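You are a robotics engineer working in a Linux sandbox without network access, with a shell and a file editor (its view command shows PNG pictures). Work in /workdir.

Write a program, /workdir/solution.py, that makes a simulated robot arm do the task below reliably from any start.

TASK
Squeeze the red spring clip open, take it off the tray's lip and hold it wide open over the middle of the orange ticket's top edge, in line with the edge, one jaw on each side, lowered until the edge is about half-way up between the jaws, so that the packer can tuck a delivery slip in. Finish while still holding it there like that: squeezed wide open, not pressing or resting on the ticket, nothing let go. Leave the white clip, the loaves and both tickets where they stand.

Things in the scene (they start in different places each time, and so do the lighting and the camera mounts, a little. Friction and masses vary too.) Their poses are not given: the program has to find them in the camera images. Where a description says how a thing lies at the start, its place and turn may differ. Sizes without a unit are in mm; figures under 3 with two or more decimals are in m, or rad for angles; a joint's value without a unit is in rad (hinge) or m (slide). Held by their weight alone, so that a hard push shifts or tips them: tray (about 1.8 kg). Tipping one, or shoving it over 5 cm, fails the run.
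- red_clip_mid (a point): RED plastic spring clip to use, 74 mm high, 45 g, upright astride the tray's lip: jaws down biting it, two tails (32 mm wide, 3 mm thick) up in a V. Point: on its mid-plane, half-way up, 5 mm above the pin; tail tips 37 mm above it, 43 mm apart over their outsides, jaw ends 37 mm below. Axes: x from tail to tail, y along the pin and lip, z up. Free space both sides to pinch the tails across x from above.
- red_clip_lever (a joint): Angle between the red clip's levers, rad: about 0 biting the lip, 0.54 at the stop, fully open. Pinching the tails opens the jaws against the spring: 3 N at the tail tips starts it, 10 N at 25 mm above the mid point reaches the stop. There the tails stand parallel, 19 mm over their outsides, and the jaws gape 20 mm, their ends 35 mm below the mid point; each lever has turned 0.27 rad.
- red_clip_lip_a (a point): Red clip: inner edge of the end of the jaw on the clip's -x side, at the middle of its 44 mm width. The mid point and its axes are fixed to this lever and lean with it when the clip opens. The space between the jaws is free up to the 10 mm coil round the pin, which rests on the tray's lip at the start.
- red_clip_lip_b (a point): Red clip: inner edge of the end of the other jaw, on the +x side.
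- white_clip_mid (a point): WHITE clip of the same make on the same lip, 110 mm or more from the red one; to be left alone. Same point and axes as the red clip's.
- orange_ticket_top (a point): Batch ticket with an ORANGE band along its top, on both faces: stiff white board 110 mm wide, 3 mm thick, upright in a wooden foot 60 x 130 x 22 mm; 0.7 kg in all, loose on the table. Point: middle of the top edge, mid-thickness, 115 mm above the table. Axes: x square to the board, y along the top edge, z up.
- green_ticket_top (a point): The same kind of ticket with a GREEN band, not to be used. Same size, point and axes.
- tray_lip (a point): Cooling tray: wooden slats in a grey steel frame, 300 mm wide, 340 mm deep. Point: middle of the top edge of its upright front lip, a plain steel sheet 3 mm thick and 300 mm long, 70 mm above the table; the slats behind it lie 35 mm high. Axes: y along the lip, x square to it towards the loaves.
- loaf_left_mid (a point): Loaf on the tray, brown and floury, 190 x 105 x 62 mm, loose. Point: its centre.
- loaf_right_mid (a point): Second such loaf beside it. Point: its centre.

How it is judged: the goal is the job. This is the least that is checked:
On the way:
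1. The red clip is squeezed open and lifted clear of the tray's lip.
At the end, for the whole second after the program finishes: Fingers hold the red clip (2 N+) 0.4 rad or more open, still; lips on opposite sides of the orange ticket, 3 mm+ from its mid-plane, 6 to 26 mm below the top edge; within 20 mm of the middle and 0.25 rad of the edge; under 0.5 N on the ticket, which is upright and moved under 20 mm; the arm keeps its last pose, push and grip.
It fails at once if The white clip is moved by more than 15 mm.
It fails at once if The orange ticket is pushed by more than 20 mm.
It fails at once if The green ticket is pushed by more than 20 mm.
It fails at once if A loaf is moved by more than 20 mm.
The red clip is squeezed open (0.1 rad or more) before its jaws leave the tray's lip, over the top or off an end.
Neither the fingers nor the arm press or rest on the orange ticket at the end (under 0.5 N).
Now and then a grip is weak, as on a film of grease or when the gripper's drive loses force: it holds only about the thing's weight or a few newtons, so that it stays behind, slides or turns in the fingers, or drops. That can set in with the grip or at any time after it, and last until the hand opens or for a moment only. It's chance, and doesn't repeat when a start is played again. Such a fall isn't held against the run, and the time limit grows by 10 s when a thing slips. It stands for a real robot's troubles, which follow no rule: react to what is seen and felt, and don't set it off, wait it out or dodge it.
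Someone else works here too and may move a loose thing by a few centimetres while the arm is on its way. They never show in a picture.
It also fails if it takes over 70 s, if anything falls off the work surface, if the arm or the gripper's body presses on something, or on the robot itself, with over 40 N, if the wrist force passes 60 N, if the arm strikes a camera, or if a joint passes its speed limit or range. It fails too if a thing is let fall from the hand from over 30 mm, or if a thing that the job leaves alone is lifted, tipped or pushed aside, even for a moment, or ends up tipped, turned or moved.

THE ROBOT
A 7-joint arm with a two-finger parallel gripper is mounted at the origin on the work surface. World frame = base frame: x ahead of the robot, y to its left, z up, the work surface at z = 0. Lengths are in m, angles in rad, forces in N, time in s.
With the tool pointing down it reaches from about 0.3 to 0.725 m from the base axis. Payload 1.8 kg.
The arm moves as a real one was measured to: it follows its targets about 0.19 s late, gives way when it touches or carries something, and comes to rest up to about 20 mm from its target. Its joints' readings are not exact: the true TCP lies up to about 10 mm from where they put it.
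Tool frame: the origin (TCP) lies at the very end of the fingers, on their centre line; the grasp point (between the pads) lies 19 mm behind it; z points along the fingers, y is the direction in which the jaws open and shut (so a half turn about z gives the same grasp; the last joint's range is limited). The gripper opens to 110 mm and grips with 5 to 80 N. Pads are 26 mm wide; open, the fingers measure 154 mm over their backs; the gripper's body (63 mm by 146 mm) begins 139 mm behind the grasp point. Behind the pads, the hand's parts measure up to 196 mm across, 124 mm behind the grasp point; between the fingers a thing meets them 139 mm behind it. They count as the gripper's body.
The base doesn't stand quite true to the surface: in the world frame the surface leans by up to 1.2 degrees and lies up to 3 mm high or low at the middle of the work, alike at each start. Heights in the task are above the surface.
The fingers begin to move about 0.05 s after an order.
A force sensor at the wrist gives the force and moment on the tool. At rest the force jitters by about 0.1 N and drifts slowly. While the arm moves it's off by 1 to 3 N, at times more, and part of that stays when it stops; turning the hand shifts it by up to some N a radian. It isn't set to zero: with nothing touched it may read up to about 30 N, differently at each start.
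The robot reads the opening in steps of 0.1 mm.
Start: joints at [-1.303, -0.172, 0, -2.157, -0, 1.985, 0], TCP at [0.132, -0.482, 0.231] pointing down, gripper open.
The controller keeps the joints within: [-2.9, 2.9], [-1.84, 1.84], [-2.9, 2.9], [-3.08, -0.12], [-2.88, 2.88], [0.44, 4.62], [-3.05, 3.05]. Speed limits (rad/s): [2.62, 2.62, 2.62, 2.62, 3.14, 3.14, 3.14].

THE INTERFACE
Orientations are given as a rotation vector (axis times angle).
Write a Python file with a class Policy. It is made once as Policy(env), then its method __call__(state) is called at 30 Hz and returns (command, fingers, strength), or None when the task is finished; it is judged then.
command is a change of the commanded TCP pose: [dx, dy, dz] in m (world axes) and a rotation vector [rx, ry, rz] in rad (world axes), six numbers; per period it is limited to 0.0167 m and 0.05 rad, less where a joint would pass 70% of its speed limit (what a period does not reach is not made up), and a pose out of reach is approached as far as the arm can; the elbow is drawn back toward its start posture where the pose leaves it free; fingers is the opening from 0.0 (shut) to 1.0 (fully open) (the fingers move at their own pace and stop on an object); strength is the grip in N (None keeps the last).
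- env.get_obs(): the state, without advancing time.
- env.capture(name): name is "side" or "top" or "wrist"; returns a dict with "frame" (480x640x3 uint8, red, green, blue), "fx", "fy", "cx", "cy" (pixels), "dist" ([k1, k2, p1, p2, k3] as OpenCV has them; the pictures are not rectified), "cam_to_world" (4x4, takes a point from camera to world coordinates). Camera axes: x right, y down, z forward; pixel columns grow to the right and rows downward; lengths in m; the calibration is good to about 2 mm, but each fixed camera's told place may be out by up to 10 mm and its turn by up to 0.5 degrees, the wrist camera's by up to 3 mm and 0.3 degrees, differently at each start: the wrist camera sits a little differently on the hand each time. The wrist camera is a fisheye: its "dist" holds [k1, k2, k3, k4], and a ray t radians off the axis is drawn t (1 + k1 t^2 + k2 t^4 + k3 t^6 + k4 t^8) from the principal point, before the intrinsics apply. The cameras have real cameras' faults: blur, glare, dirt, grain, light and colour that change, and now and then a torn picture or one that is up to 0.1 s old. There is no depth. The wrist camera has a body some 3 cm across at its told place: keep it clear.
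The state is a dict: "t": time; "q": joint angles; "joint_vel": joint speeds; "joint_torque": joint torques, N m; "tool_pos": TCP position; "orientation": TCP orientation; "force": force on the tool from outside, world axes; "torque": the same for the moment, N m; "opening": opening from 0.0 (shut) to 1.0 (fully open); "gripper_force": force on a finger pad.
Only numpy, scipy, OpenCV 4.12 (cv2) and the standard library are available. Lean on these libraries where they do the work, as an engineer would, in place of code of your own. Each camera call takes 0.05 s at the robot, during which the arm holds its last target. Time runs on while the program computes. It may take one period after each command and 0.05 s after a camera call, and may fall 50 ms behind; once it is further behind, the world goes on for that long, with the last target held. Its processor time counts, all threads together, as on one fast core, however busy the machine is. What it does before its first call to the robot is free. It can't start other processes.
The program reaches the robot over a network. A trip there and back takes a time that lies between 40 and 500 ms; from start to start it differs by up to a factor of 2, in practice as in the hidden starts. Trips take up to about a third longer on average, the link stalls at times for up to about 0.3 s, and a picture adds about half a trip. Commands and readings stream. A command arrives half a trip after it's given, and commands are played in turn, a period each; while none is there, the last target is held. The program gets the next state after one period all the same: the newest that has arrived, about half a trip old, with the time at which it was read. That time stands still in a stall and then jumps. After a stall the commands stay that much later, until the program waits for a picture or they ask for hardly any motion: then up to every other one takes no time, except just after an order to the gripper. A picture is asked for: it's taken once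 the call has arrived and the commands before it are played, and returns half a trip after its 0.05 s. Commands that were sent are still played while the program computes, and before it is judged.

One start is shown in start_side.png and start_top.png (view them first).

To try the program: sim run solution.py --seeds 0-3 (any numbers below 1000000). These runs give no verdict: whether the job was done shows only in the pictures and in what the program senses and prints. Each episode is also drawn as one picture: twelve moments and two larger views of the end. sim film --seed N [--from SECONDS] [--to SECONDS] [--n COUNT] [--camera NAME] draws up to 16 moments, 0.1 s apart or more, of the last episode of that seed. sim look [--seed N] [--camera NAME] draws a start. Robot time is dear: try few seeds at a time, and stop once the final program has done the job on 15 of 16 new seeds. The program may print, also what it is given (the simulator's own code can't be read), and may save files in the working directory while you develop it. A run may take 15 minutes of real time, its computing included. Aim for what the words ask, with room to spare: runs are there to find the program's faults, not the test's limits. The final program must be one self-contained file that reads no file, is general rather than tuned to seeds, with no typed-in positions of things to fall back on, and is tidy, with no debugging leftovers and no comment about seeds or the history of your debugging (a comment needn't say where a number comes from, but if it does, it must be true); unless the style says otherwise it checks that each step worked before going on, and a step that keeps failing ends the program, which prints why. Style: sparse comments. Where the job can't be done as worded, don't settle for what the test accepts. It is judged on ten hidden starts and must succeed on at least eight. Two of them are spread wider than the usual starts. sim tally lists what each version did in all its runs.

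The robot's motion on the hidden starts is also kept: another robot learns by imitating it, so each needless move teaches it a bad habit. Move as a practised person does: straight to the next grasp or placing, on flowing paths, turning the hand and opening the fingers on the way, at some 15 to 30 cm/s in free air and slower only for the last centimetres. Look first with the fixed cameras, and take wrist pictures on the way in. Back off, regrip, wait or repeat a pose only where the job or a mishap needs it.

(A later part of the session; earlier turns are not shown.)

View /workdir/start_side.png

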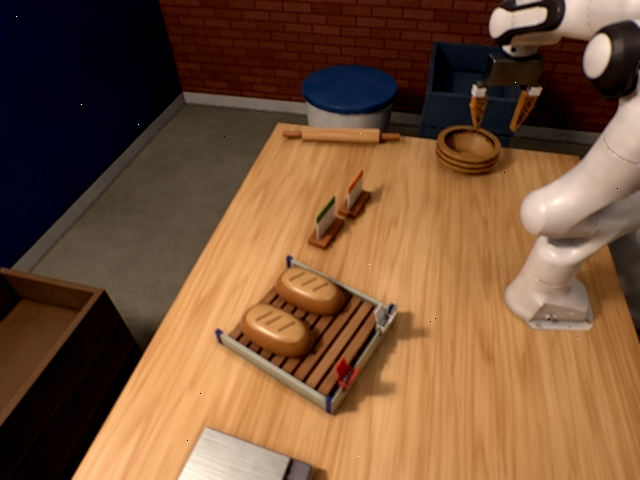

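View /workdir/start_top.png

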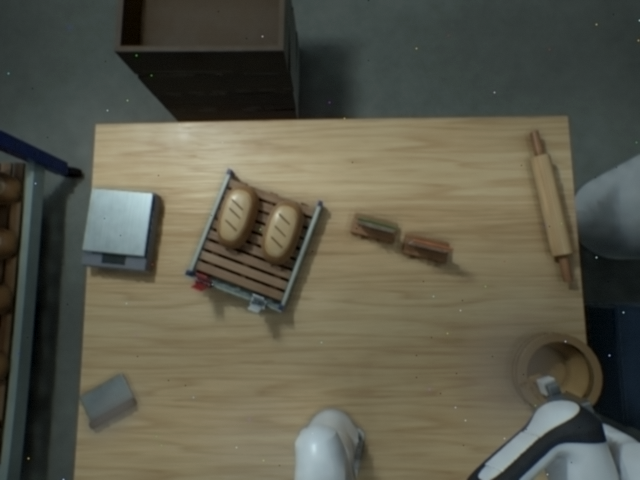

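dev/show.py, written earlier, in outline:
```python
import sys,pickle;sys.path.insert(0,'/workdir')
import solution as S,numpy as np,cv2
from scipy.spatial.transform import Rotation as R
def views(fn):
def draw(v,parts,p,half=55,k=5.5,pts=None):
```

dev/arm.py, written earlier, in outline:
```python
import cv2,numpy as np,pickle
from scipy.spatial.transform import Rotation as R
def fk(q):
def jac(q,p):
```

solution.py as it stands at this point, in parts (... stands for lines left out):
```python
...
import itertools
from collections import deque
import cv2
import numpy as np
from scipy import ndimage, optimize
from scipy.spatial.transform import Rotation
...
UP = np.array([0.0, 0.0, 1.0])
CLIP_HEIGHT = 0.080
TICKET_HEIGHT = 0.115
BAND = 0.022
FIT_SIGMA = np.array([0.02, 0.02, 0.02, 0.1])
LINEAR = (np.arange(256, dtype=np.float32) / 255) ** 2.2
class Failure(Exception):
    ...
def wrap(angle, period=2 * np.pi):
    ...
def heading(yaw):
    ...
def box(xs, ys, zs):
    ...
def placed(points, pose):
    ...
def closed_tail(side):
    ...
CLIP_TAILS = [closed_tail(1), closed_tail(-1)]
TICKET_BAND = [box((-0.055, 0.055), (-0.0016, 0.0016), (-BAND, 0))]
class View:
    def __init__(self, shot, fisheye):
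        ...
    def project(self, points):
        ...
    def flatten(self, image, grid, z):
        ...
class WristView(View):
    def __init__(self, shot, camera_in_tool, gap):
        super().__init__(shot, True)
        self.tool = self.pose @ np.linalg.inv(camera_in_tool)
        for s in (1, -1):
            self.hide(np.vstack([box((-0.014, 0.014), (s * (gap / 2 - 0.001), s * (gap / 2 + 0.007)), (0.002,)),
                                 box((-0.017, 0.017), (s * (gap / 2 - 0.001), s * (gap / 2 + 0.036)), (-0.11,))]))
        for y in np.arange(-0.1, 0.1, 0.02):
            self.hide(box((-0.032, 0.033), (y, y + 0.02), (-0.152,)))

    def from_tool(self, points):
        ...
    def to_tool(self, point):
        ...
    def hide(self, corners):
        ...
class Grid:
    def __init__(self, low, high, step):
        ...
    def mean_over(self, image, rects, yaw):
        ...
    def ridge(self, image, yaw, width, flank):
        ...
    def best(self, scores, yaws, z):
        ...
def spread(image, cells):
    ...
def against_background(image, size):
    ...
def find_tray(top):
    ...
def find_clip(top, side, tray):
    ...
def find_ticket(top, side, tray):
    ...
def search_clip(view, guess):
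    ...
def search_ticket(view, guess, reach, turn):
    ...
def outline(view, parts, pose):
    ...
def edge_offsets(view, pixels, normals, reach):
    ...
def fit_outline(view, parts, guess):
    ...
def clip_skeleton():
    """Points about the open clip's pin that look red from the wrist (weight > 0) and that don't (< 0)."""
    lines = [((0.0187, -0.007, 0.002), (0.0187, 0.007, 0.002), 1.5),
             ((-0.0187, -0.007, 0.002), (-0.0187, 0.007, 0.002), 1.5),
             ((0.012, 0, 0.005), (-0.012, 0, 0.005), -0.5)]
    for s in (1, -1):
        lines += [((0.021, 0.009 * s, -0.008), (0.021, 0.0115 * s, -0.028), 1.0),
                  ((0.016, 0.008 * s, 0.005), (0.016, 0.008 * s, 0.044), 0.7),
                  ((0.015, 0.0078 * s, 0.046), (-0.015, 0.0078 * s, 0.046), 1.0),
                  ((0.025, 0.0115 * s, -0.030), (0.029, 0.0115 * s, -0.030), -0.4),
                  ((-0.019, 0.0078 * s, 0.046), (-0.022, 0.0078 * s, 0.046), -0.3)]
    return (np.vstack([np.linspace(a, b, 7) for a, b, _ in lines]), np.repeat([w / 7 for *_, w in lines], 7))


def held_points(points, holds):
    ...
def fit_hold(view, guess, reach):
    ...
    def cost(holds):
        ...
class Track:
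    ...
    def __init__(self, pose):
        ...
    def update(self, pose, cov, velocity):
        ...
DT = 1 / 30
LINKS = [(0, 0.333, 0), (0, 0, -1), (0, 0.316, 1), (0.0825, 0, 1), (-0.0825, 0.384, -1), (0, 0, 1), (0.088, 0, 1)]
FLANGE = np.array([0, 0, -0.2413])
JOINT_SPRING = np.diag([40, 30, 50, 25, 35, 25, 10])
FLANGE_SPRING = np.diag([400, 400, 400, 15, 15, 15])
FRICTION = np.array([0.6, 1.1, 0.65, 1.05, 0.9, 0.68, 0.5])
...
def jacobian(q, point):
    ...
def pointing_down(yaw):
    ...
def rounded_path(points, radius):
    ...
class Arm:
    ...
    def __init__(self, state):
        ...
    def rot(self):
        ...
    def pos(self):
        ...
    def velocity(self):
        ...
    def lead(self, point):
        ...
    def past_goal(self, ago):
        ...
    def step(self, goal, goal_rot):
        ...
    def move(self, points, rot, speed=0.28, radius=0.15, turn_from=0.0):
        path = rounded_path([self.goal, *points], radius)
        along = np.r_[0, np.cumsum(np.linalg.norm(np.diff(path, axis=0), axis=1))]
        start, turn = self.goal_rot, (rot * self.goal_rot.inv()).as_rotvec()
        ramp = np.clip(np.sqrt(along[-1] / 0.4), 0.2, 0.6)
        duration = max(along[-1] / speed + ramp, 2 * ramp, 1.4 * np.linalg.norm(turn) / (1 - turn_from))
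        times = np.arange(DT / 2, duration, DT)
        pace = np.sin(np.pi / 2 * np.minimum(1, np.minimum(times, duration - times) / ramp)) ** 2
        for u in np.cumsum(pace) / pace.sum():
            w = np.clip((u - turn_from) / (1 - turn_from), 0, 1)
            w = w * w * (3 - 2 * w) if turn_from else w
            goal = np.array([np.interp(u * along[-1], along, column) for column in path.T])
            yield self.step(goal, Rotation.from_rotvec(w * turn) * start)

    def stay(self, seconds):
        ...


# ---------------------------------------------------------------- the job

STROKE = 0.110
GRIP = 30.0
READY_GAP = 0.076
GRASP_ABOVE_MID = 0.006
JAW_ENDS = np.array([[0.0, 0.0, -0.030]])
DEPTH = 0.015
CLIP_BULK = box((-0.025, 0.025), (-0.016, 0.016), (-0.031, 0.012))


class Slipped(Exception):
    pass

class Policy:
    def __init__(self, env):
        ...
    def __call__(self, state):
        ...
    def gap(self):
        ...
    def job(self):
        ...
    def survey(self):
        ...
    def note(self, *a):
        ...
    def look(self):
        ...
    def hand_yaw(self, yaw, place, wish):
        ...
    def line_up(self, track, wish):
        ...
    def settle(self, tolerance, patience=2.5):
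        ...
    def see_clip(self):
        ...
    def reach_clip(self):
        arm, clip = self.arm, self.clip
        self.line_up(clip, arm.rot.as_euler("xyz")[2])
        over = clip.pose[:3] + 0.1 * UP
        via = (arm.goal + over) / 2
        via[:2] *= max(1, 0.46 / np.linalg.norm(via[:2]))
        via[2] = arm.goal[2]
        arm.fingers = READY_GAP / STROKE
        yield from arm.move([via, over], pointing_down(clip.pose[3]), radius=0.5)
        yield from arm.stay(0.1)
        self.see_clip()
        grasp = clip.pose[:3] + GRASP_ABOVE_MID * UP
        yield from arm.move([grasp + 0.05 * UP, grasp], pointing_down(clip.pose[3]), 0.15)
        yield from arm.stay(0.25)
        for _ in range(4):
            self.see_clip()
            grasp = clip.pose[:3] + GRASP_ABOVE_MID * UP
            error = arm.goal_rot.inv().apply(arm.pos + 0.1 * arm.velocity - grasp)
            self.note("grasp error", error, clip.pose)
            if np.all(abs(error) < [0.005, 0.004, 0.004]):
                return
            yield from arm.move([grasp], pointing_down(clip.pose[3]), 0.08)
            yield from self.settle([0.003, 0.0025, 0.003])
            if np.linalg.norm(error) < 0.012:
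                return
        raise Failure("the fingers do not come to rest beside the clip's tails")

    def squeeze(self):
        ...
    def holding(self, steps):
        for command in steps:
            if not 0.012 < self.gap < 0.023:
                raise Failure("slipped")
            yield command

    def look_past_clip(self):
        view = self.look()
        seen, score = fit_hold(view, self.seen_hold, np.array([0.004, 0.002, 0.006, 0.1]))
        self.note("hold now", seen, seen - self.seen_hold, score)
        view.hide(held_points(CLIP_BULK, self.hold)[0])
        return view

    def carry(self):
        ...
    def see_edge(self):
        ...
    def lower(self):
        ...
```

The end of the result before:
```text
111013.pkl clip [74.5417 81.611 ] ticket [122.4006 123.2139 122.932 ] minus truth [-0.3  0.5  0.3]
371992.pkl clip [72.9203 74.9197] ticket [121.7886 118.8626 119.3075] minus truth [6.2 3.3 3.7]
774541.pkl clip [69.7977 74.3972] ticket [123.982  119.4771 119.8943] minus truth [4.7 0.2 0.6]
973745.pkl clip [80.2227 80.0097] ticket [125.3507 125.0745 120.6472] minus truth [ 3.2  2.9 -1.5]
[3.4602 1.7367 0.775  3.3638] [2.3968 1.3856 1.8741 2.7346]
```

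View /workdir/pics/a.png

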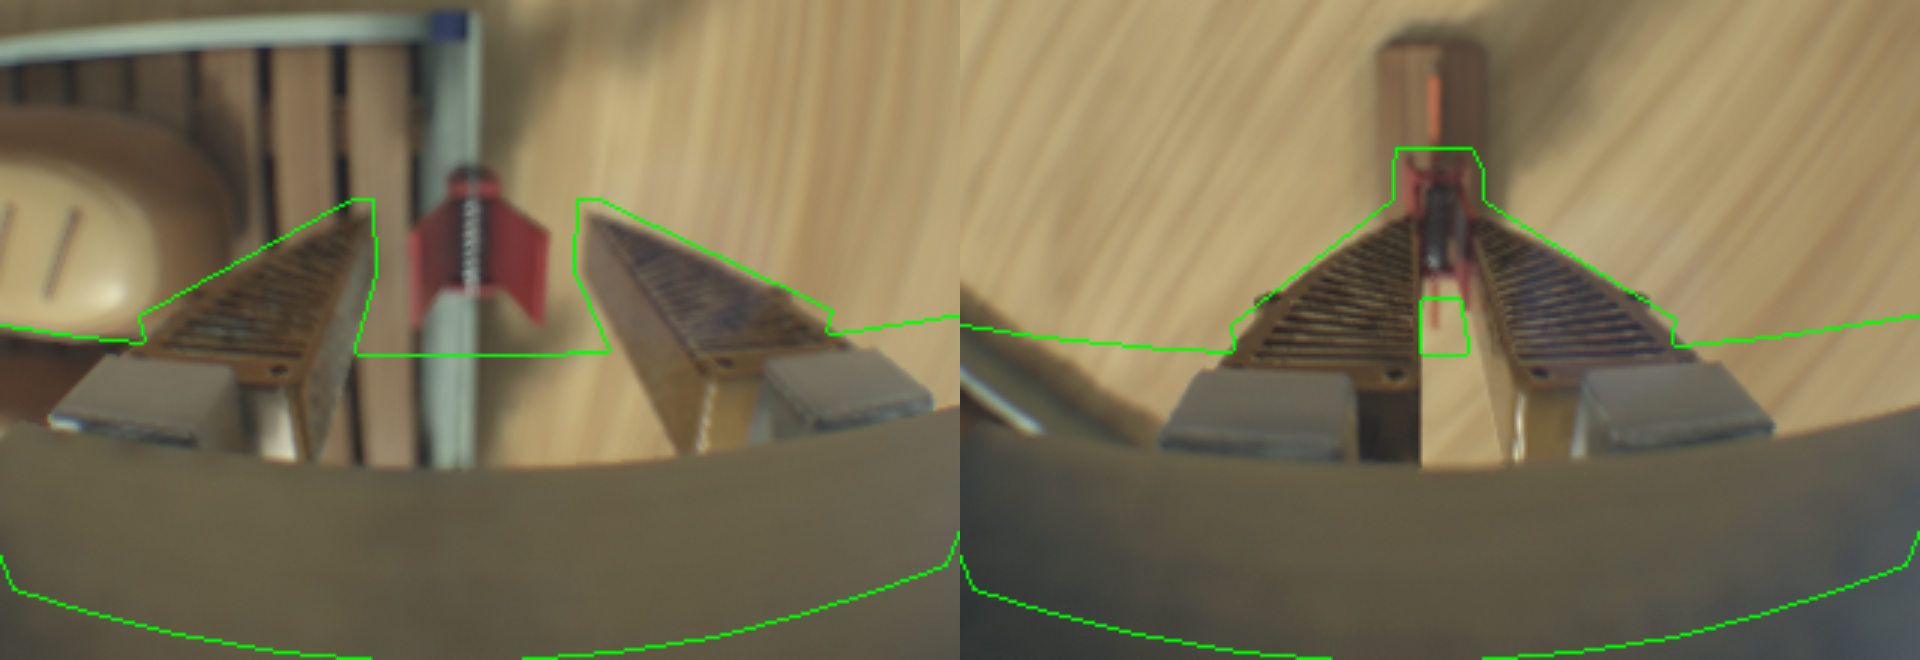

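```bash
cd /workdir; sed -i 's/box((-0.032, 0.033), (y, y + 0.02), (-0.152,))/box((-0.06, 0.02), (y, y + 0.02), (-0.152,))/' solution.py
cat > dev/hold.py <<'E'
from show import *
import glob
ims=[]
for fn in sorted(glob.glob('data/r_*'))[:6]:
    V=[x for x in views(fn) if x[0].startswith('hold')];g=V[0][2][0]
    H=[S.fit_hold(v,g,np.array([.006,.006,.0001,.0001]))[0] for k,v,a in V];print(np.array(H)[:,:2].T*1e3)
    L=np.mean([np.tanh((cv2.GaussianBlur(v.redness,(0,0),.7)-cv2.GaussianBlur(v.redness,(0,0),3.5))/.2) for k,v,a in V[:2]],0)
    im=cv2.cvtColor(cv2.resize(np.clip(L[222:292,295:365]*150+100,0,255).astype('u1'),None,fx=9,fy=9,interpolation=cv2.INTER_CUBIC),8)
    P,w=S.clip_skeleton();v=V[0][1]
    for u,k in zip((v.project(v.from_tool(S.held_points(P,H[0])[0]))-[295,222]+.5)*9,w): cv2.circle(im,tuple(u.astype(int).tolist()),3,(0,0,255) if k>0 else (255,0,0),-1)
    ims.append(im)
sheet(ims,3)
E
python3 dev/hold.py
```

View /workdir/pics/a.png

```text
[[2.1217 2.6696 1.7077 2.1191]
 [1.4984 1.1432 1.9396 1.8123]]
[[-1.0103 -0.785  -0.7922 -0.8014]
 [-0.4455 -1.0031 -0.2647 -0.5351]]
[[ 1.9234  1.9124  1.9202  1.8941]
 [-0.1419  0.5212  0.2778  0.2854]]
[[0.2487 0.4066 0.2723 0.3287]
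 [2.2536 1.581  1.7492 1.6768]]
[[0.6809 0.7039 0.6585 0.638 ]
 [1.3862 0.9291 1.5622 1.5149]]
[[1.0493 0.0758 0.3936 0.9886]
 [0.4434 1.2822 1.4769 1.0503]]
```

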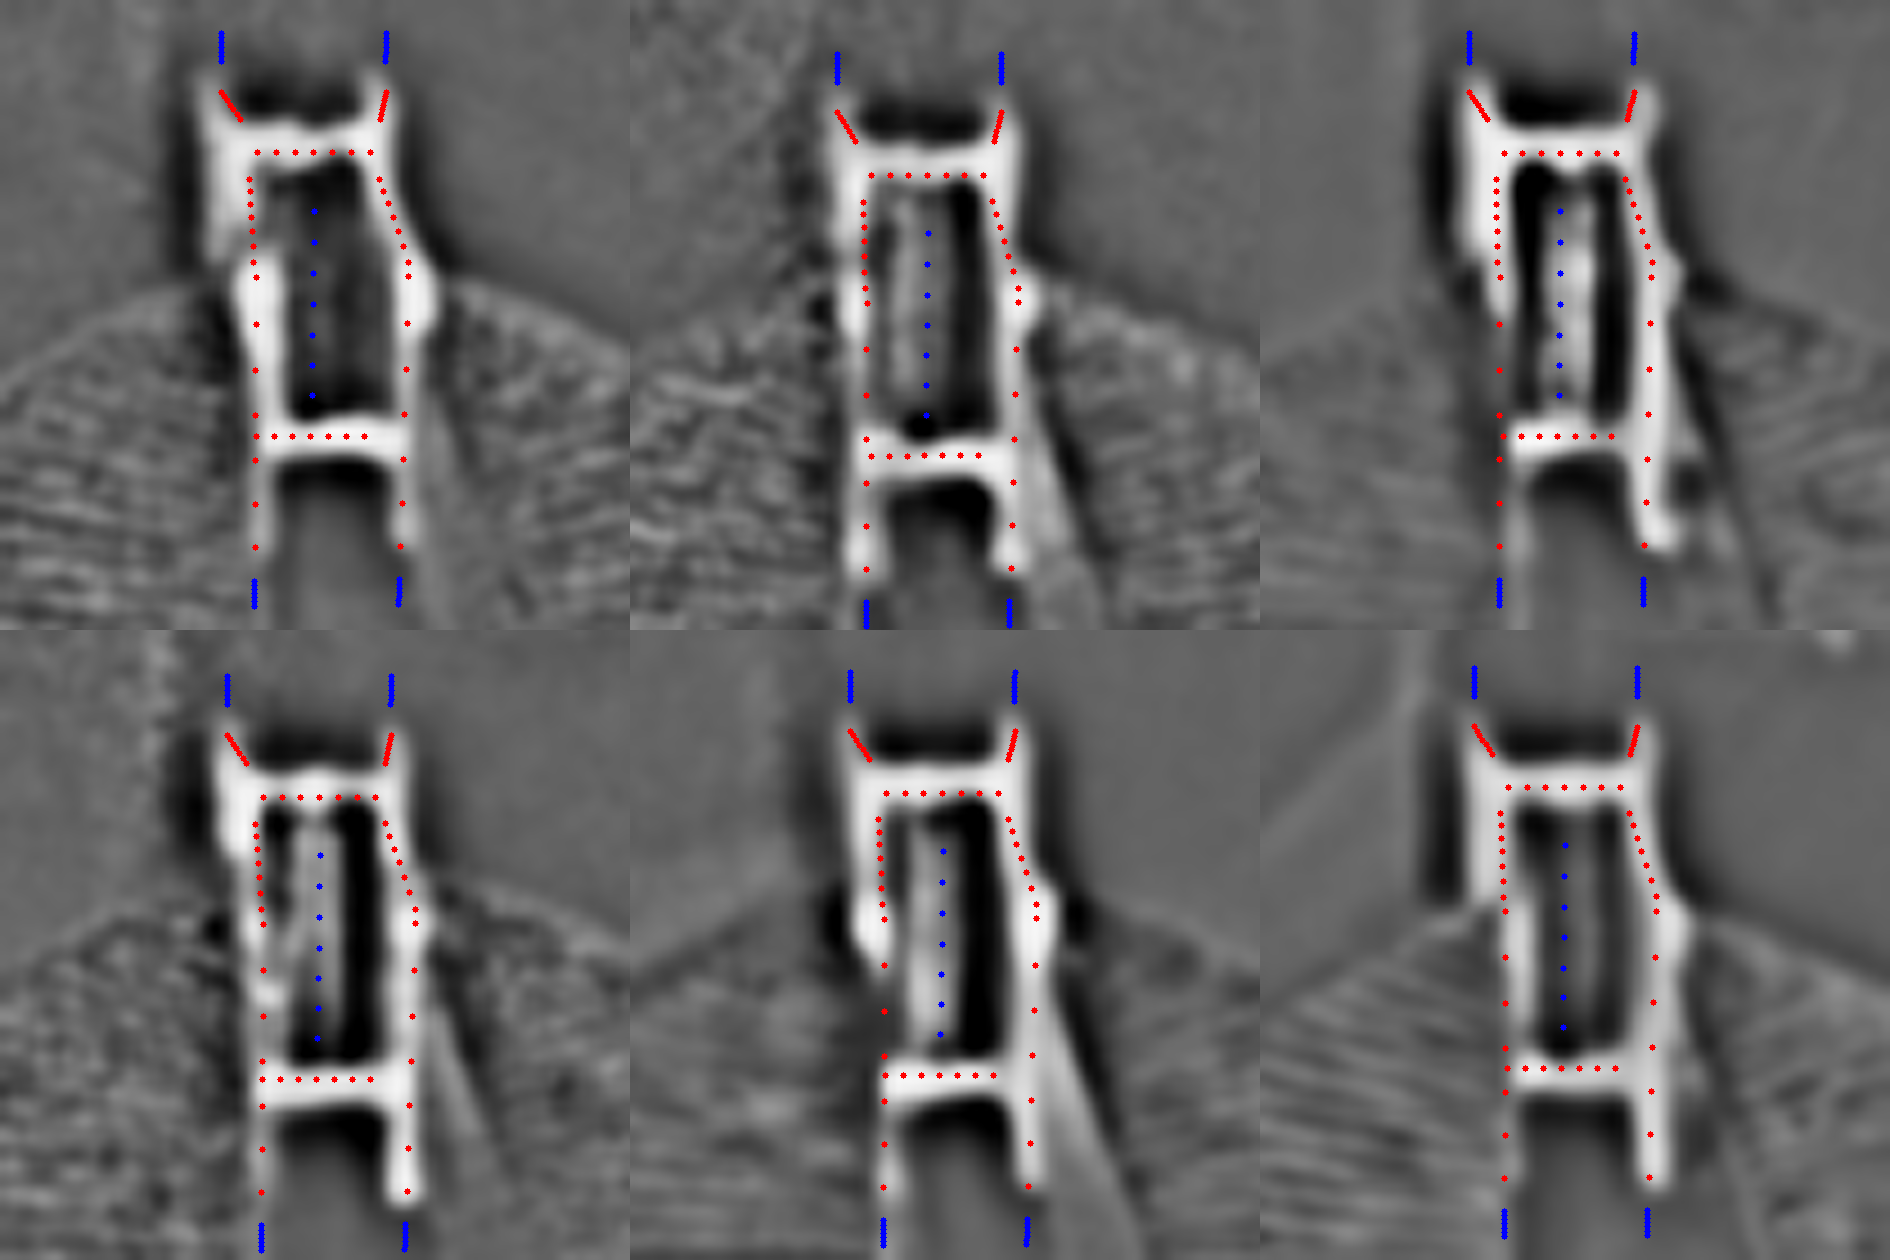

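```bash
cd /workdir; python3 - <<'E'
s=open('solution.py').read()
s=s.replace('''             ((-0.0187, -0.007, 0.002), (-0.0187, 0.007, 0.002), 1.5),
             ((0.012, 0, 0.005), (-0.012, 0, 0.005), -0.5)]''','''             ((-0.0194, -0.005, 0.002), (-0.0194, 0.007, 0.002), 1.5),
             ((0.0245, -0.005, 0.002), (0.0245, 0.005, 0.002), -0.5),
             ((-0.0255, -0.004, 0.002), (-0.0255, 0.004, 0.002), -0.5)]''').replace("(-0.015, 0.0078 * s, 0.046), 1.0)","(-0.013, 0.0078 * s, 0.046), 1.0)").replace("(0.021, 0.009 * s, -0.008), (0.021, 0.0115 * s, -0.028)","(0.0215, 0.0095 * s, -0.008), (0.0215, 0.0115 * s, -0.028)").replace("((-0.019, 0.0078 * s, 0.046), (-0.022,","((-0.0175, 0.0078 * s, 0.046), (-0.021,")
i=s.index("    def move(");j=s.index("        for u in np.cumsum")
s=s[:i]+'''    def move(self, points, rot, speed=0.28, radius=0.15, turn_from=0.0, braking=1.0):
        path = rounded_path([self.goal, *points], radius)
        along = np.r_[0, np.cumsum(np.linalg.norm(np.diff(path, axis=0), axis=1))]
        start, turn = self.goal_rot, (rot * self.goal_rot.inv()).as_rotvec()
        rise = np.clip(np.sqrt(along[-1] / 0.4), 0.2, 0.55)
        fall = braking * rise
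        duration = max(along[-1] / speed + (rise + fall) / 2, rise + fall, 1.4 * np.linalg.norm(turn) / (1 - turn_from))
        times = np.arange(DT / 2, duration, DT)
        pace = np.sin(np.pi / 2 * np.minimum(1, np.minimum(times / rise, (duration - times) / fall))) ** 2
'''+s[j:]
s=s.replace("grasp = clip.pose[:3] + GRASP_ABOVE_MID * UP\n        yield from arm.move([grasp + 0.05 * UP, grasp], pointing_down(clip.pose[3]), 0.15)\n        yield from arm.stay(0.25)","grasp = clip.pose[:3] + (GRASP_ABOVE_MID + 0.005) * UP\n        yield from arm.move([grasp + 0.05 * UP, grasp], pointing_down(clip.pose[3]), 0.16, braking=1.8)\n        yield from arm.stay(0.15)")
s=s.replace("[0.005, 0.004, 0.004]","[0.006, 0.004, 0.005]").replace("GRASP_ABOVE_MID = 0.006","GRASP_ABOVE_MID = 0.005").replace("DEPTH = 0.015","DEPTH = 0.016")
s=s.replace("np.array([0.004, 0.002, 0.006, 0.1])","np.array([0.008, 0.002, 0.015, 0.3])")
s=s.replace('''                raise Failure("slipped")''','''                self.note("SLIP", self.gap, self.arm.state["gripper_force"], self.arm.pos)
                for k in range(3):
                    yield from self.arm.stay(0.3)
                    self.look()
                    self.note("after", self.gap, self.arm.state["gripper_force"])
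                self.env.capture("top"), self.env.capture("side")
                raise Failure("slipped")''')
open('solution.py','w').write(s)
E
sed -i 's/^TOUCH=True/TOUCH=False/' dev/wrap.py; sim run dev/wrap.py --seeds 6-17 | grep -v "drawn\|printed" | cut -c1-170
```

```text
seed 6: ran (16.8 s, 0.56 s of it while the program computed)
  peaks (forces smoothed over 0.04 s; joint_speed as a share of its limit): {'wrist_N': 3.6, 'joint_speed': 0.22}
    0.0 survey [0.67   0.215  0.     0.3142] [0.5532 0.0891 0.08   1.885 ] 1.3988 [ 0.485  -0.27    0.115   1.0472] 3.5802
    /workdir/data/r_1799221937_368336.pkl
    5.0 clip [ 0.5484  0.0813  0.0665 -1.2318] 0.4175 1.0 [ 0.0116 -0.0177  0.0016]
    6.9 clip [ 0.5478  0.0819  0.0794 -1.2452] 0.6063 0.925 [-0.0005 -0.0018 -0.0022]
    6.9 grasp error [0.0024 0.0006 0.0073] [ 0.5476  0.0821  0.0781 -1.2423]
    8.6 hold [-0.0008  0.      0.0116  0.    ] [-0.0013  0.0022  0.0094 -0.0458] 0.4311 0.0174 29.988
    11.1 hold now [ 0.0005  0.002   0.0069 -0.0348] [ 0.0018 -0.0003 -0.0025  0.0111] 0.6386
    11.1 ticket [ 0.4819 -0.2729  0.1273 -2.1294] 0.1813 1.0 [-0.0003  0.0015  0.0001]
    13.2 hold now [-0.0019  0.0026  0.0129 -0.0143] [-0.0005  0.0004  0.0035  0.0315] 0.5858
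    13.2 edge [ 0.4856 -0.2637  0.1019 -2.1516] 1.0 [ 0.4848 -0.2657  0.1111 -2.149 ] [0.0006 0.0006 0.0017 0.0132] [ 0.0106 -0.0016 -0.0295]
    15.4 hold now [-0.0017  0.0025  0.0126 -0.0292] [-0.0004  0.0003  0.0032  0.0166] 0.582
    15.4 edge [ 0.4814 -0.2715  0.1219 -2.138 ] 1.0 [ 0.4816 -0.2711  0.1198 -2.1387] [0.0003 0.0004 0.0012 0.0065] [-0.0082  0.0006  0.0241]
    DONE 15.4
seed 7: ran (17.23 s, 0.65 s of it while the program computed)
  peaks (forces smoothed over 0.04 s; joint_speed as a share of its limit): {'wrist_N': 3.65, 'joint_speed': 0.33}
    0.0 survey [ 0.575   0.325   0.     -0.2094] [0.4267 0.4359 0.08   1.3614] 1.6208 [ 0.44   -0.035   0.115   1.5708] 2.2921
    /workdir/data/r_1799221937_691861.pkl
    5.6 clip [ 0.4389  0.4421  0.0752 -1.8011] 0.5845 1.0 [ 0.0243 -0.0073 -0.0084]
    7.3 clip [ 0.4374  0.4428  0.0774 -1.8032] 0.4543 0.8718 [ 0.0072 -0.0057 -0.0086]
    7.3 grasp error [ 0.005  -0.0043  0.0006] [ 0.4375  0.4428  0.0771 -1.8025]
    9.3 hold [0.0033 0.     0.0116 0.    ] [ 0.0007  0.0001  0.0117 -0.0301] 0.7308 0.0174 29.8899
    12.3 hold now [ 0.     -0.0004  0.0162 -0.2822] [-0.0007 -0.0004  0.0045 -0.2521] 0.805
    12.3 ticket [ 0.451  -0.0342  0.1232 -1.7696] 0.1674 1.0 [-0.0016  0.0014  0.0004]
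    14.1 hold now [ 0.0011  0.0005  0.0117 -0.0293] [0.0004 0.0004 0.0001 0.0009] 0.7427
    14.1 edge [ 0.4511 -0.0357  0.1225 -1.788 ] 1.0 [ 0.4509 -0.0356  0.1227 -1.7782] [0.0004 0.0005 0.002  0.0084] [ 0.0016  0.0035 -0.0139]
    15.8 hold now [ 0.0021 -0.0002  0.0091 -0.0373] [ 0.0014 -0.0003 -0.0026 -0.0072] 0.7163
    15.8 edge [ 0.4499 -0.0352  0.1209 -1.7679] 1.0 [ 0.4499 -0.0354  0.1215 -1.7703] [0.0003 0.0004 0.0012 0.0063] [-0.0021  0.0008  0.0136]
    DONE 15.8
seed 8: ran (14.57 s, 0.59 s of it while the program computed)
  peaks (forces smoothed over 0.04 s; joint_speed as a share of its limit): {'wrist_N': 5.97, 'joint_speed': 0.28}
    0.0 survey [ 0.625   0.155   0.     -0.1047] [0.4739 0.2306 0.08   1.4661] 1.1872 [ 0.49   -0.09    0.115   0.3491] 3.4581
    /workdir/data/r_1799221937_920029.pkl
    5.1 clip [ 0.4721  0.2363  0.0727 -1.6533] 0.6439 1.0 [ 0.0155 -0.0015 -0.0052]
    6.8 clip [ 0.4708  0.2381  0.0762 -1.6544] 0.6492 0.9487 [ 0.0017 -0.0018 -0.002 ]
    6.8 grasp error [ 0.003  -0.0006 -0.0004] [ 0.4708  0.2382  0.0759 -1.6544]
    7.7 hold [-0.003   0.      0.0129  0.    ] [-0.0027  0.0006  0.0117 -0.0065] 0.7583 0.0173 29.9396
    10.0 hold now [-0.0023  0.0001  0.0103 -0.0119] [ 0.0003 -0.0005 -0.0014 -0.0054] 0.8556
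    10.0 ticket [ 0.4967 -0.0915  0.1135 -2.7629] 0.2657 1.0 [ 0.009   0.0021 -0.0023]
    11.9 hold now [-0.0029  0.0001  0.0125 -0.0075] [-0.0003 -0.0005  0.0008 -0.0011] 0.8719
    11.9 edge [ 0.4936 -0.0899  0.1244 -2.7671] 1.0 [ 0.4944 -0.0894  0.1202 -2.7671] [0.0004 0.0004 0.0013 0.0063] [ 0.0004 -0.0023 -0.0075]
    13.2 hold now [-0.003   0.0003  0.0126 -0.0163] [-0.0003 -0.0003  0.0009 -0.0098] 0.8496
    13.2 edge [ 0.4936 -0.0895  0.1235 -2.7627] 1.0 [ 0.4939 -0.0893  0.1218 -2.7637] [0.0004 0.0003 0.001  0.0052] [ 0.0008 -0.0002  0.0181]
    DONE 13.2
seed 9: ran (15.11 s, 0.61 s of it while the program computed)
  peaks (forces smoothed over 0.04 s; joint_speed as a share of its limit): {'wrist_N': 7.0, 'joint_speed': 0.51}
    0.0 survey [0.635  0.315  0.     0.0524] [0.4802 0.2502 0.08   1.6232] 1.0484 [ 0.525 -0.13   0.115  2.618] 2.4561
    /workdir/data/r_1799221937_727832.pkl
    5.1 clip [ 0.467   0.2382  0.0764 -1.5367] 0.1759 0.7917 [ 0.0148 -0.009  -0.0031]
    6.9 clip [ 0.4659  0.2395  0.0798 -1.5462] 0.2336 0.7949 [-0.0009 -0.     -0.0025]
    6.9 grasp error [ 0.0019 -0.      0.    ] [ 0.4659  0.2396  0.0794 -1.5452]
    7.8 hold [-0.002   0.      0.0139  0.    ] [-0.0014  0.0022  0.011   0.0019] 0.3826 0.0174 29.8415
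    10.2 hold now [-0.0013  0.0014  0.0088 -0.0471] [ 0.0001 -0.0008 -0.0022 -0.0491] 0.2357
    10.2 ticket [ 0.5195 -0.1369  0.122  -0.5467] 0.1975 1.0 [0.0007 0.0047 0.0002]
    12.1 hold now [-0.0024  0.0019  0.0112 -0.0137] [-0.001  -0.0003  0.0002 -0.0157] 0.2833
    12.1 edge [ 0.5199 -0.1371  0.1209 -0.5374] 1.0 [ 0.5199 -0.1371  0.1212 -0.5398] [0.0004 0.0003 0.0013 0.0064] [ 0.0021  0.0032 -0.0117]
    13.7 hold now [-0.0011  0.001   0.0082 -0.0412] [ 0.0003 -0.0012 -0.0028 -0.0431] 0.2435
    13.7 edge [ 0.5198 -0.1365  0.1214 -0.5413] 1.0 [ 0.5198 -0.1365  0.1213 -0.541 ] [0.0004 0.0003 0.001  0.0054] [ 0.0001 -0.0008  0.0163]
    DONE 13.7
seed 10: ran (17.91 s, 0.53 s of it while the program computed)
  peaks (forces smoothed over 0.04 s; joint_speed as a share of its limit): {'wrist_N': 3.11, 'joint_speed': 0.54}
    0.0 survey [ 0.665  0.11   0.    -0.576] [0.5731 0.2715 0.08   0.9948] 1.5865 [ 0.53   -0.17    0.115   2.4435] 3.6929
    /workdir/data/r_1799221951_672867.pkl
    5.8 clip [ 0.5821  0.2727  0.0683 -2.1332] 0.7284 1.0 [ 0.0038 -0.0029 -0.0023]
    7.7 clip [ 0.5801  0.2745  0.0734 -2.1201] 0.5772 0.9231 [-0.0007  0.0011 -0.0051]
    7.7 grasp error [ 0.0034 -0.0058  0.0025] [ 0.5801  0.2746  0.0729 -2.1235]
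    9.9 hold [0.0019 0.     0.014  0.    ] [-0.0003 -0.0005  0.0155 -0.0433] 0.6168 0.0174 29.9895
    12.8 hold now [-0.0002 -0.0016  0.0171 -0.2959] [ 0.0001 -0.001   0.0016 -0.2526] 0.7985
    12.8 ticket [ 0.5344 -0.1728  0.1203 -0.7083] 0.325 1.0 [ 0.0006  0.007  -0.0014]
    14.9 hold now [ 0.0015 -0.0013  0.0106 -0.0032] [ 0.0017 -0.0008 -0.0049  0.04  ] 0.7491
    14.9 edge [ 0.5343 -0.1723  0.1168 -0.7098] 1.0 [ 0.5345 -0.1725  0.1183 -0.7073] [0.0005 0.0005 0.0014 0.011 ] [-0.0021  0.001  -0.0149]
    16.5 hold now [ 0.0022 -0.0013  0.0093 -0.0084] [ 0.0025 -0.0008 -0.0062  0.0348] 0.7384
    16.5 edge [ 0.5347 -0.1723  0.118  -0.7088] 1.0 [ 0.5347 -0.1724  0.1181 -0.7086] [0.0004 0.0003 0.001  0.0055] [-0.001   0.0006  0.0144]
    DONE 16.5
seed 11: ran (15.57 s, 0.63 s of it while the program computed)
  peaks (forces smoothed over 0.04 s; joint_speed as a share of its limit): {'wrist_N': 5.87, 'joint_speed': 0.52}
    0.0 survey [ 0.625   0.135   0.     -0.2094] [0.4887 0.2339 0.08   1.3614] 0.8513 [ 0.46   -0.26    0.115   2.9671] 2.3932
    /workdir/data/r_1799221952_618743.pkl
    5.1 clip [ 0.4889  0.2363  0.0746 -1.785 ] 0.3815 1.0 [ 0.0156 -0.0072 -0.0066]
    6.8 clip [ 0.4877  0.2385  0.075  -1.7923] 0.4513 0.9474 [ 0.0016 -0.0028 -0.004 ]
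    6.8 grasp error [ 0.0028 -0.0008 -0.0024] [ 0.4877  0.2384  0.0751 -1.7908]
    7.6 hold [-0.0028  0.      0.0158  0.    ] [-0.004   0.0027  0.0172 -0.01  ] 0.568 0.0174 29.8689
    10.7 hold now [-0.0031  0.0018  0.0132 -0.0114] [ 0.0009 -0.0009 -0.004  -0.0013] 0.6102
    10.7 ticket [ 0.4675 -0.2675  0.1228 -0.2775] 0.2343 1.0 [0.0017 0.0007 0.005 ]
    12.5 hold now [-0.0034  0.0022  0.0148 -0.0119] [ 0.0006 -0.0005 -0.0025 -0.0019] 0.6608
    12.5 edge [ 0.4682 -0.2661  0.1218 -0.288 ] 0.9 [ 0.4682 -0.2663  0.1222 -0.2823] [0.0005 0.0004 0.0013 0.0082] [-0.0003  0.0012 -0.0088]
    14.2 hold now [-0.0038  0.0022  0.017   0.0146] [ 0.0002 -0.0005 -0.0003  0.0246] 0.5892
    14.2 edge [ 0.4687 -0.266   0.1262 -0.2767] 1.0 [ 0.4682 -0.2659  0.1241 -0.278 ] [0.0004 0.0003 0.001  0.0054] [0.0013 0.0006 0.0167]
    DONE 14.2
seed 12: ran (15.46 s, 0.6 s of it while the program computed)
  peaks (forces smoothed over 0.04 s; joint_speed as a share of its limit): {'wrist_N': 8.04, 'joint_speed': 0.48}
    0.0 survey [ 0.59    0.175   0.     -0.0524] [0.4172 0.1248 0.08   1.5184] 0.7441 [ 0.625 -0.115  0.115  0.   ] 3.2787
    /workdir/data/r_1799221953_236979.pkl
    4.7 clip [ 0.4239  0.1131  0.0802 -1.6378] 0.6525 0.9565 [ 0.0089  0.0018 -0.001 ]
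    6.5 clip [ 0.4244  0.1144  0.0852 -1.6236] 0.4899 0.9744 [0.0011 0.0024 0.0035]
    6.5 grasp error [ 0.0019 -0.001  -0.0002] [ 0.4243  0.1145  0.0845 -1.6271]
    7.4 hold [-0.0011  0.      0.0139  0.    ] [-0.0015 -0.0003  0.0121  0.0102] 0.7054 0.017 29.9888
    10.5 hold now [-0.0025  0.0001  0.0152 -0.048 ] [-0.001   0.0004  0.0031 -0.0581] 0.6199
    10.5 ticket [ 0.6323 -0.1303  0.1222  0.0392] 0.2093 0.95 [ 0.0002 -0.001   0.0031]
    12.4 hold now [-0.0057  0.0017  0.0259 -0.2615] [-0.0041  0.002   0.0138 -0.2717] 0.6495
    12.4 edge [ 0.6325 -0.1288  0.1223  0.0075] 1.0526 [ 0.6324 -0.1292  0.1223  0.023 ] [0.0005 0.0004 0.0013 0.0084] [-0.004   0.0002 -0.0075]
    14.0 hold now [-0.0057  0.0017  0.026  -0.2481] [-0.0042  0.002   0.014  -0.2583] 0.6332
    14.0 edge [ 0.6328 -0.1291  0.1238  0.0252] 1.0 [ 0.6327 -0.1291  0.123   0.0248] [0.0004 0.0003 0.001  0.0053] [ 0.0012 -0.0011  0.0162]
    DONE 14.0
seed 13: ran (16.48 s, 0.58 s of it while the program computed)
  peaks (forces smoothed over 0.04 s; joint_speed as a share of its limit): {'wrist_N': 6.37, 'joint_speed': 0.27}
    0.0 survey [ 0.74    0.15    0.     -0.0524] [0.5732 0.0728 0.08   1.5184] 1.5977 [ 0.545  -0.465   0.115   1.3963] 3.5467
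    /workdir/data/r_1799221953_145341.pkl
    4.5 clip [ 0.557   0.0591  0.0794 -1.6529] 0.6241 1.0 [ 0.016  -0.0196 -0.0028]
    6.2 clip [ 0.5568  0.0606  0.0828 -1.6553] 0.6745 1.0 [ 0.0004 -0.0023 -0.0023]
    6.2 grasp error [0.0032 0.0009 0.0003] [ 0.5567  0.0607  0.0824 -1.6547]
    7.2 hold [-0.0036  0.      0.0134  0.    ] [-0.0041  0.0024  0.015   0.0014] 0.6152 0.0175 29.7091
    10.2 hold now [-0.0077  0.0028  0.0291 -0.298 ] [-0.0037  0.0004  0.0141 -0.2994] 0.7051
    10.2 ticket [ 0.5333 -0.4759  0.1349 -1.7871] 0.1897 1.0 [0.0123 0.0071 0.0033]
    12.1 hold now [-0.0049  0.0028  0.0179  0.0153] [-0.0009  0.0004  0.0029  0.0139] 0.7203
    12.1 edge [ 0.5326 -0.4763  0.1288 -1.7695] 0.75 [ 0.5328 -0.4766  0.134  -1.7746] [0.0004 0.0005 0.0019 0.0067] [-0.004   0.0029 -0.0095]
    15.1 hold now [-0.0086  0.0033  0.0295 -0.2834] [-0.0046  0.0009  0.0145 -0.2848] 0.6782
    15.1 edge [ 0.5339 -0.4768  0.1282 -1.7938] 1.0 [ 0.5337 -0.4773  0.1305 -1.7891] [0.0003 0.0004 0.0012 0.0057] [-0.0006 -0.0005  0.0125]
    DONE 15.1
seed 14: ran (15.09 s, 0.68 s of it while the program computed)
  peaks (forces smoothed over 0.04 s; joint_speed as a share of its limit): {'wrist_N': 6.5, 'joint_speed': 0.47}
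    0.0 survey [0.635  0.295  0.     0.4712] [0.4533 0.3037 0.08   2.042 ] 1.4238 [ 0.54   -0.08    0.115   2.9671] 3.203
    /workdir/data/r_1799221968_897849.pkl
    5.2 clip [ 0.453   0.2867  0.0817 -1.1279] 0.6174 0.9167 [ 0.0163 -0.0063 -0.0032]
    6.9 clip [ 0.4518  0.2882  0.0816 -1.1323] 0.6721 0.9487 [ 0.0012 -0.0018 -0.0026]
    6.9 grasp error [ 0.0032  0.0002 -0.0026] [ 0.4518  0.2882  0.0816 -1.1312]
    7.8 hold [-0.0036  0.      0.0162  0.    ] [-0.0033  0.0003  0.0138 -0.0161] 0.6317 0.0171 29.9585
    10.2 hold now [-0.0053  0.0016  0.0214 -0.0083] [-0.0019  0.0013  0.0076  0.0078] 0.7762
    10.2 ticket [ 0.5464 -0.0957  0.1205 -0.2212] 0.2454 1.0 [-0.0005  0.0056 -0.0009]
    12.2 hold now [-0.0069  0.002   0.0259 -0.0156] [-0.0036  0.0018  0.0121  0.0005] 0.8361
    12.2 edge [ 0.5488 -0.0954  0.1241 -0.2222] 0.9474 [ 0.5483 -0.0954  0.1223 -0.2215] [0.0005 0.0005 0.0013 0.0112] [-0.0037  0.0017 -0.0075]
    13.7 hold now [-0.0066  0.0018  0.024  -0.0111] [-0.0033  0.0016  0.0102  0.005 ] 0.8065
    13.7 edge [ 0.5486 -0.0951  0.1229 -0.2247] 1.0 [ 0.5485 -0.0951  0.1226 -0.2243] [0.0004 0.0003 0.001  0.0057] [0.0002 0.0005 0.0155]
    DONE 13.7
seed 15: ran (17.67 s, 0.67 s of it while the program computed)
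  peaks (forces smoothed over 0.04 s; joint_speed as a share of its limit): {'wrist_N': 5.31, 'joint_speed': 0.34}
    0.0 survey [ 0.64    0.21    0.     -0.5236] [0.5315 0.379  0.08   1.0472] 2.1213 [ 0.535  -0.195   0.115   1.9199] 2.6159
    /workdir/data/r_1799221969_497955.pkl
    5.8 clip [ 0.5488  0.3704  0.0811 -2.0884] 0.6531 0.9524 [ 0.0269 -0.0181  0.0011]
    7.8 clip [ 0.5474  0.3719  0.0795 -2.0881] 0.4617 1.0 [-0.0021  0.0041 -0.006 ]
    7.8 grasp error [ 0.0031 -0.0046 -0.0018] [ 0.5474  0.3718  0.0797 -2.088 ]
    9.3 hold [-0.0015  0.      0.0106  0.    ] [-0.0027 -0.0021  0.0104 -0.0394] 0.6892 0.0174 29.7352
    12.6 hold now [-0.003  -0.002   0.0126 -0.0378] [-0.0003  0.0001  0.0022  0.0016] 0.8008
    12.6 ticket [ 0.5454 -0.2078  0.1269 -1.245 ] 0.2501 1.0 [0.0024 0.0138 0.0007]
    14.6 hold now [-0.0029 -0.002   0.0126 -0.0339] [-0.0002  0.0001  0.0022  0.0056] 0.7422
    14.6 edge [ 0.5464 -0.2085  0.1237 -1.2437] 1.0 [ 0.5465 -0.2087  0.1249 -1.2434] [0.0005 0.0004 0.0013 0.0107] [-0.004   0.0018 -0.0133]
    16.2 hold now [-0.0027 -0.0021  0.0121 -0.0352] [-0.     -0.      0.0016  0.0043] 0.7364
    16.2 edge [ 0.5465 -0.2086  0.1248 -1.243 ] 1.0 [ 0.5465 -0.2086  0.1248 -1.243 ] [0.0003 0.0004 0.001  0.0055] [-0.0012 -0.0003  0.0152]
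    DONE 16.2
seed 16: ran (15.0 s, 0.57 s of it while the program computed)
  peaks (forces smoothed over 0.04 s; joint_speed as a share of its limit): {'wrist_N': 6.03, 'joint_speed': 0.57}
    0.0 survey [ 0.71    0.17    0.     -0.4712] [0.5313 0.1693 0.08   1.0996] 2.0443 [ 0.555  -0.095   0.115   2.2689] 3.1902
    /workdir/data/r_1799221970_753960.pkl
    4.8 clip [ 0.5352  0.1774  0.0843 -2.0625] 0.5445 1.0 [ 0.0172 -0.0109 -0.0052]
    6.5 clip [ 0.5346  0.1801  0.0813 -2.075 ] 0.5609 1.0 [ 0.0014 -0.0015 -0.0044]
    6.5 grasp error [ 0.0033 -0.0022 -0.0039] [ 0.5345  0.18    0.0818 -2.072 ]
    7.4 hold [-0.0041  0.      0.016   0.    ] [-0.0035  0.      0.0139 -0.0303] 0.7497 0.0169 29.9852
    9.8 hold now [-0.0054  0.0007  0.0198 -0.0266] [-0.0019  0.0007  0.0059  0.0037] 0.8331
    9.8 ticket [ 0.5682 -0.0999  0.1239 -0.9072] 0.2723 1.0 [ 0.0002 -0.0022 -0.0006]
    11.7 hold now [-0.0062  0.0014  0.0228 -0.0202] [-0.0027  0.0014  0.0088  0.01  ] 0.8101
    11.7 edge [ 0.5704 -0.0993  0.1232 -0.9034] 1.0 [ 0.5703 -0.0993  0.1234 -0.9042] [0.0005 0.0005 0.0013 0.011 ] [-0.0009  0.0036 -0.0126]
    13.6 hold now [-0.006   0.0011  0.0214 -0.029 ] [-0.0025  0.001   0.0075  0.0013] 0.7404
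    13.6 edge [ 0.5703 -0.0988  0.1228 -0.9039] 1.0 [ 0.5704 -0.0988  0.1231 -0.9039] [0.0003 0.0003 0.001  0.0055] [-0.0004  0.0003  0.0148]
    DONE 13.6
seed 17: ran (15.87 s, 0.6 s of it while the program computed)
  peaks (forces smoothed over 0.04 s; joint_speed as a share of its limit): {'wrist_N': 6.01, 'joint_speed': 0.43}
    0.0 survey [0.64   0.235  0.     0.1571] [0.4691 0.3117 0.08   1.7279] 1.3325 [ 0.535  -0.175   0.115   2.7925] 3.451
    /workdir/data/r_1799221971_1980.pkl
    5.3 clip [ 0.4796  0.2992  0.0798 -1.4349] 0.7182 1.0 [ 0.0201 -0.0098 -0.0029]
    7.2 clip [ 0.478   0.3016  0.0786 -1.445 ] 0.732 0.8947 [ 0.002  -0.     -0.0027]
    7.2 grasp error [ 0.0041 -0.0008 -0.0027] [ 0.4781  0.3015  0.0789 -1.4425]
    8.1 hold [-0.0053  0.      0.0153  0.    ] [-0.0062  0.0009  0.0173 -0.0098] 0.6283 0.017 29.967
    11.1 hold now [-0.0083  0.0005  0.0275 -0.3069] [-0.002  -0.0004  0.0102 -0.2971] 0.6597
    11.1 ticket [ 0.5488 -0.1868  0.1218 -0.4864] 0.2475 1.0 [0.0029 0.0105 0.0017]
    13.0 hold now [-0.0054  0.0007  0.0185 -0.0065] [ 0.0008 -0.0002  0.0011  0.0033] 0.6187
    13.0 edge [ 0.5491 -0.1854  0.1244 -0.4811] 0.9 [ 0.5489 -0.1852  0.1234 -0.4834] [0.0005 0.0004 0.0013 0.0084] [-0.0003  0.0021 -0.0074]
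    14.5 hold now [-0.0056  0.0005  0.019  -0.0138] [ 0.0006 -0.0004  0.0017 -0.004 ] 0.6183
    14.5 edge [ 0.5491 -0.185   0.1241 -0.4857] 1.0 [ 0.549  -0.185   0.1237 -0.4854] [0.0004 0.0003 0.001  0.0056] [ 0.0011 -0.0011  0.0154]
    DONE 14.5
12 run
```

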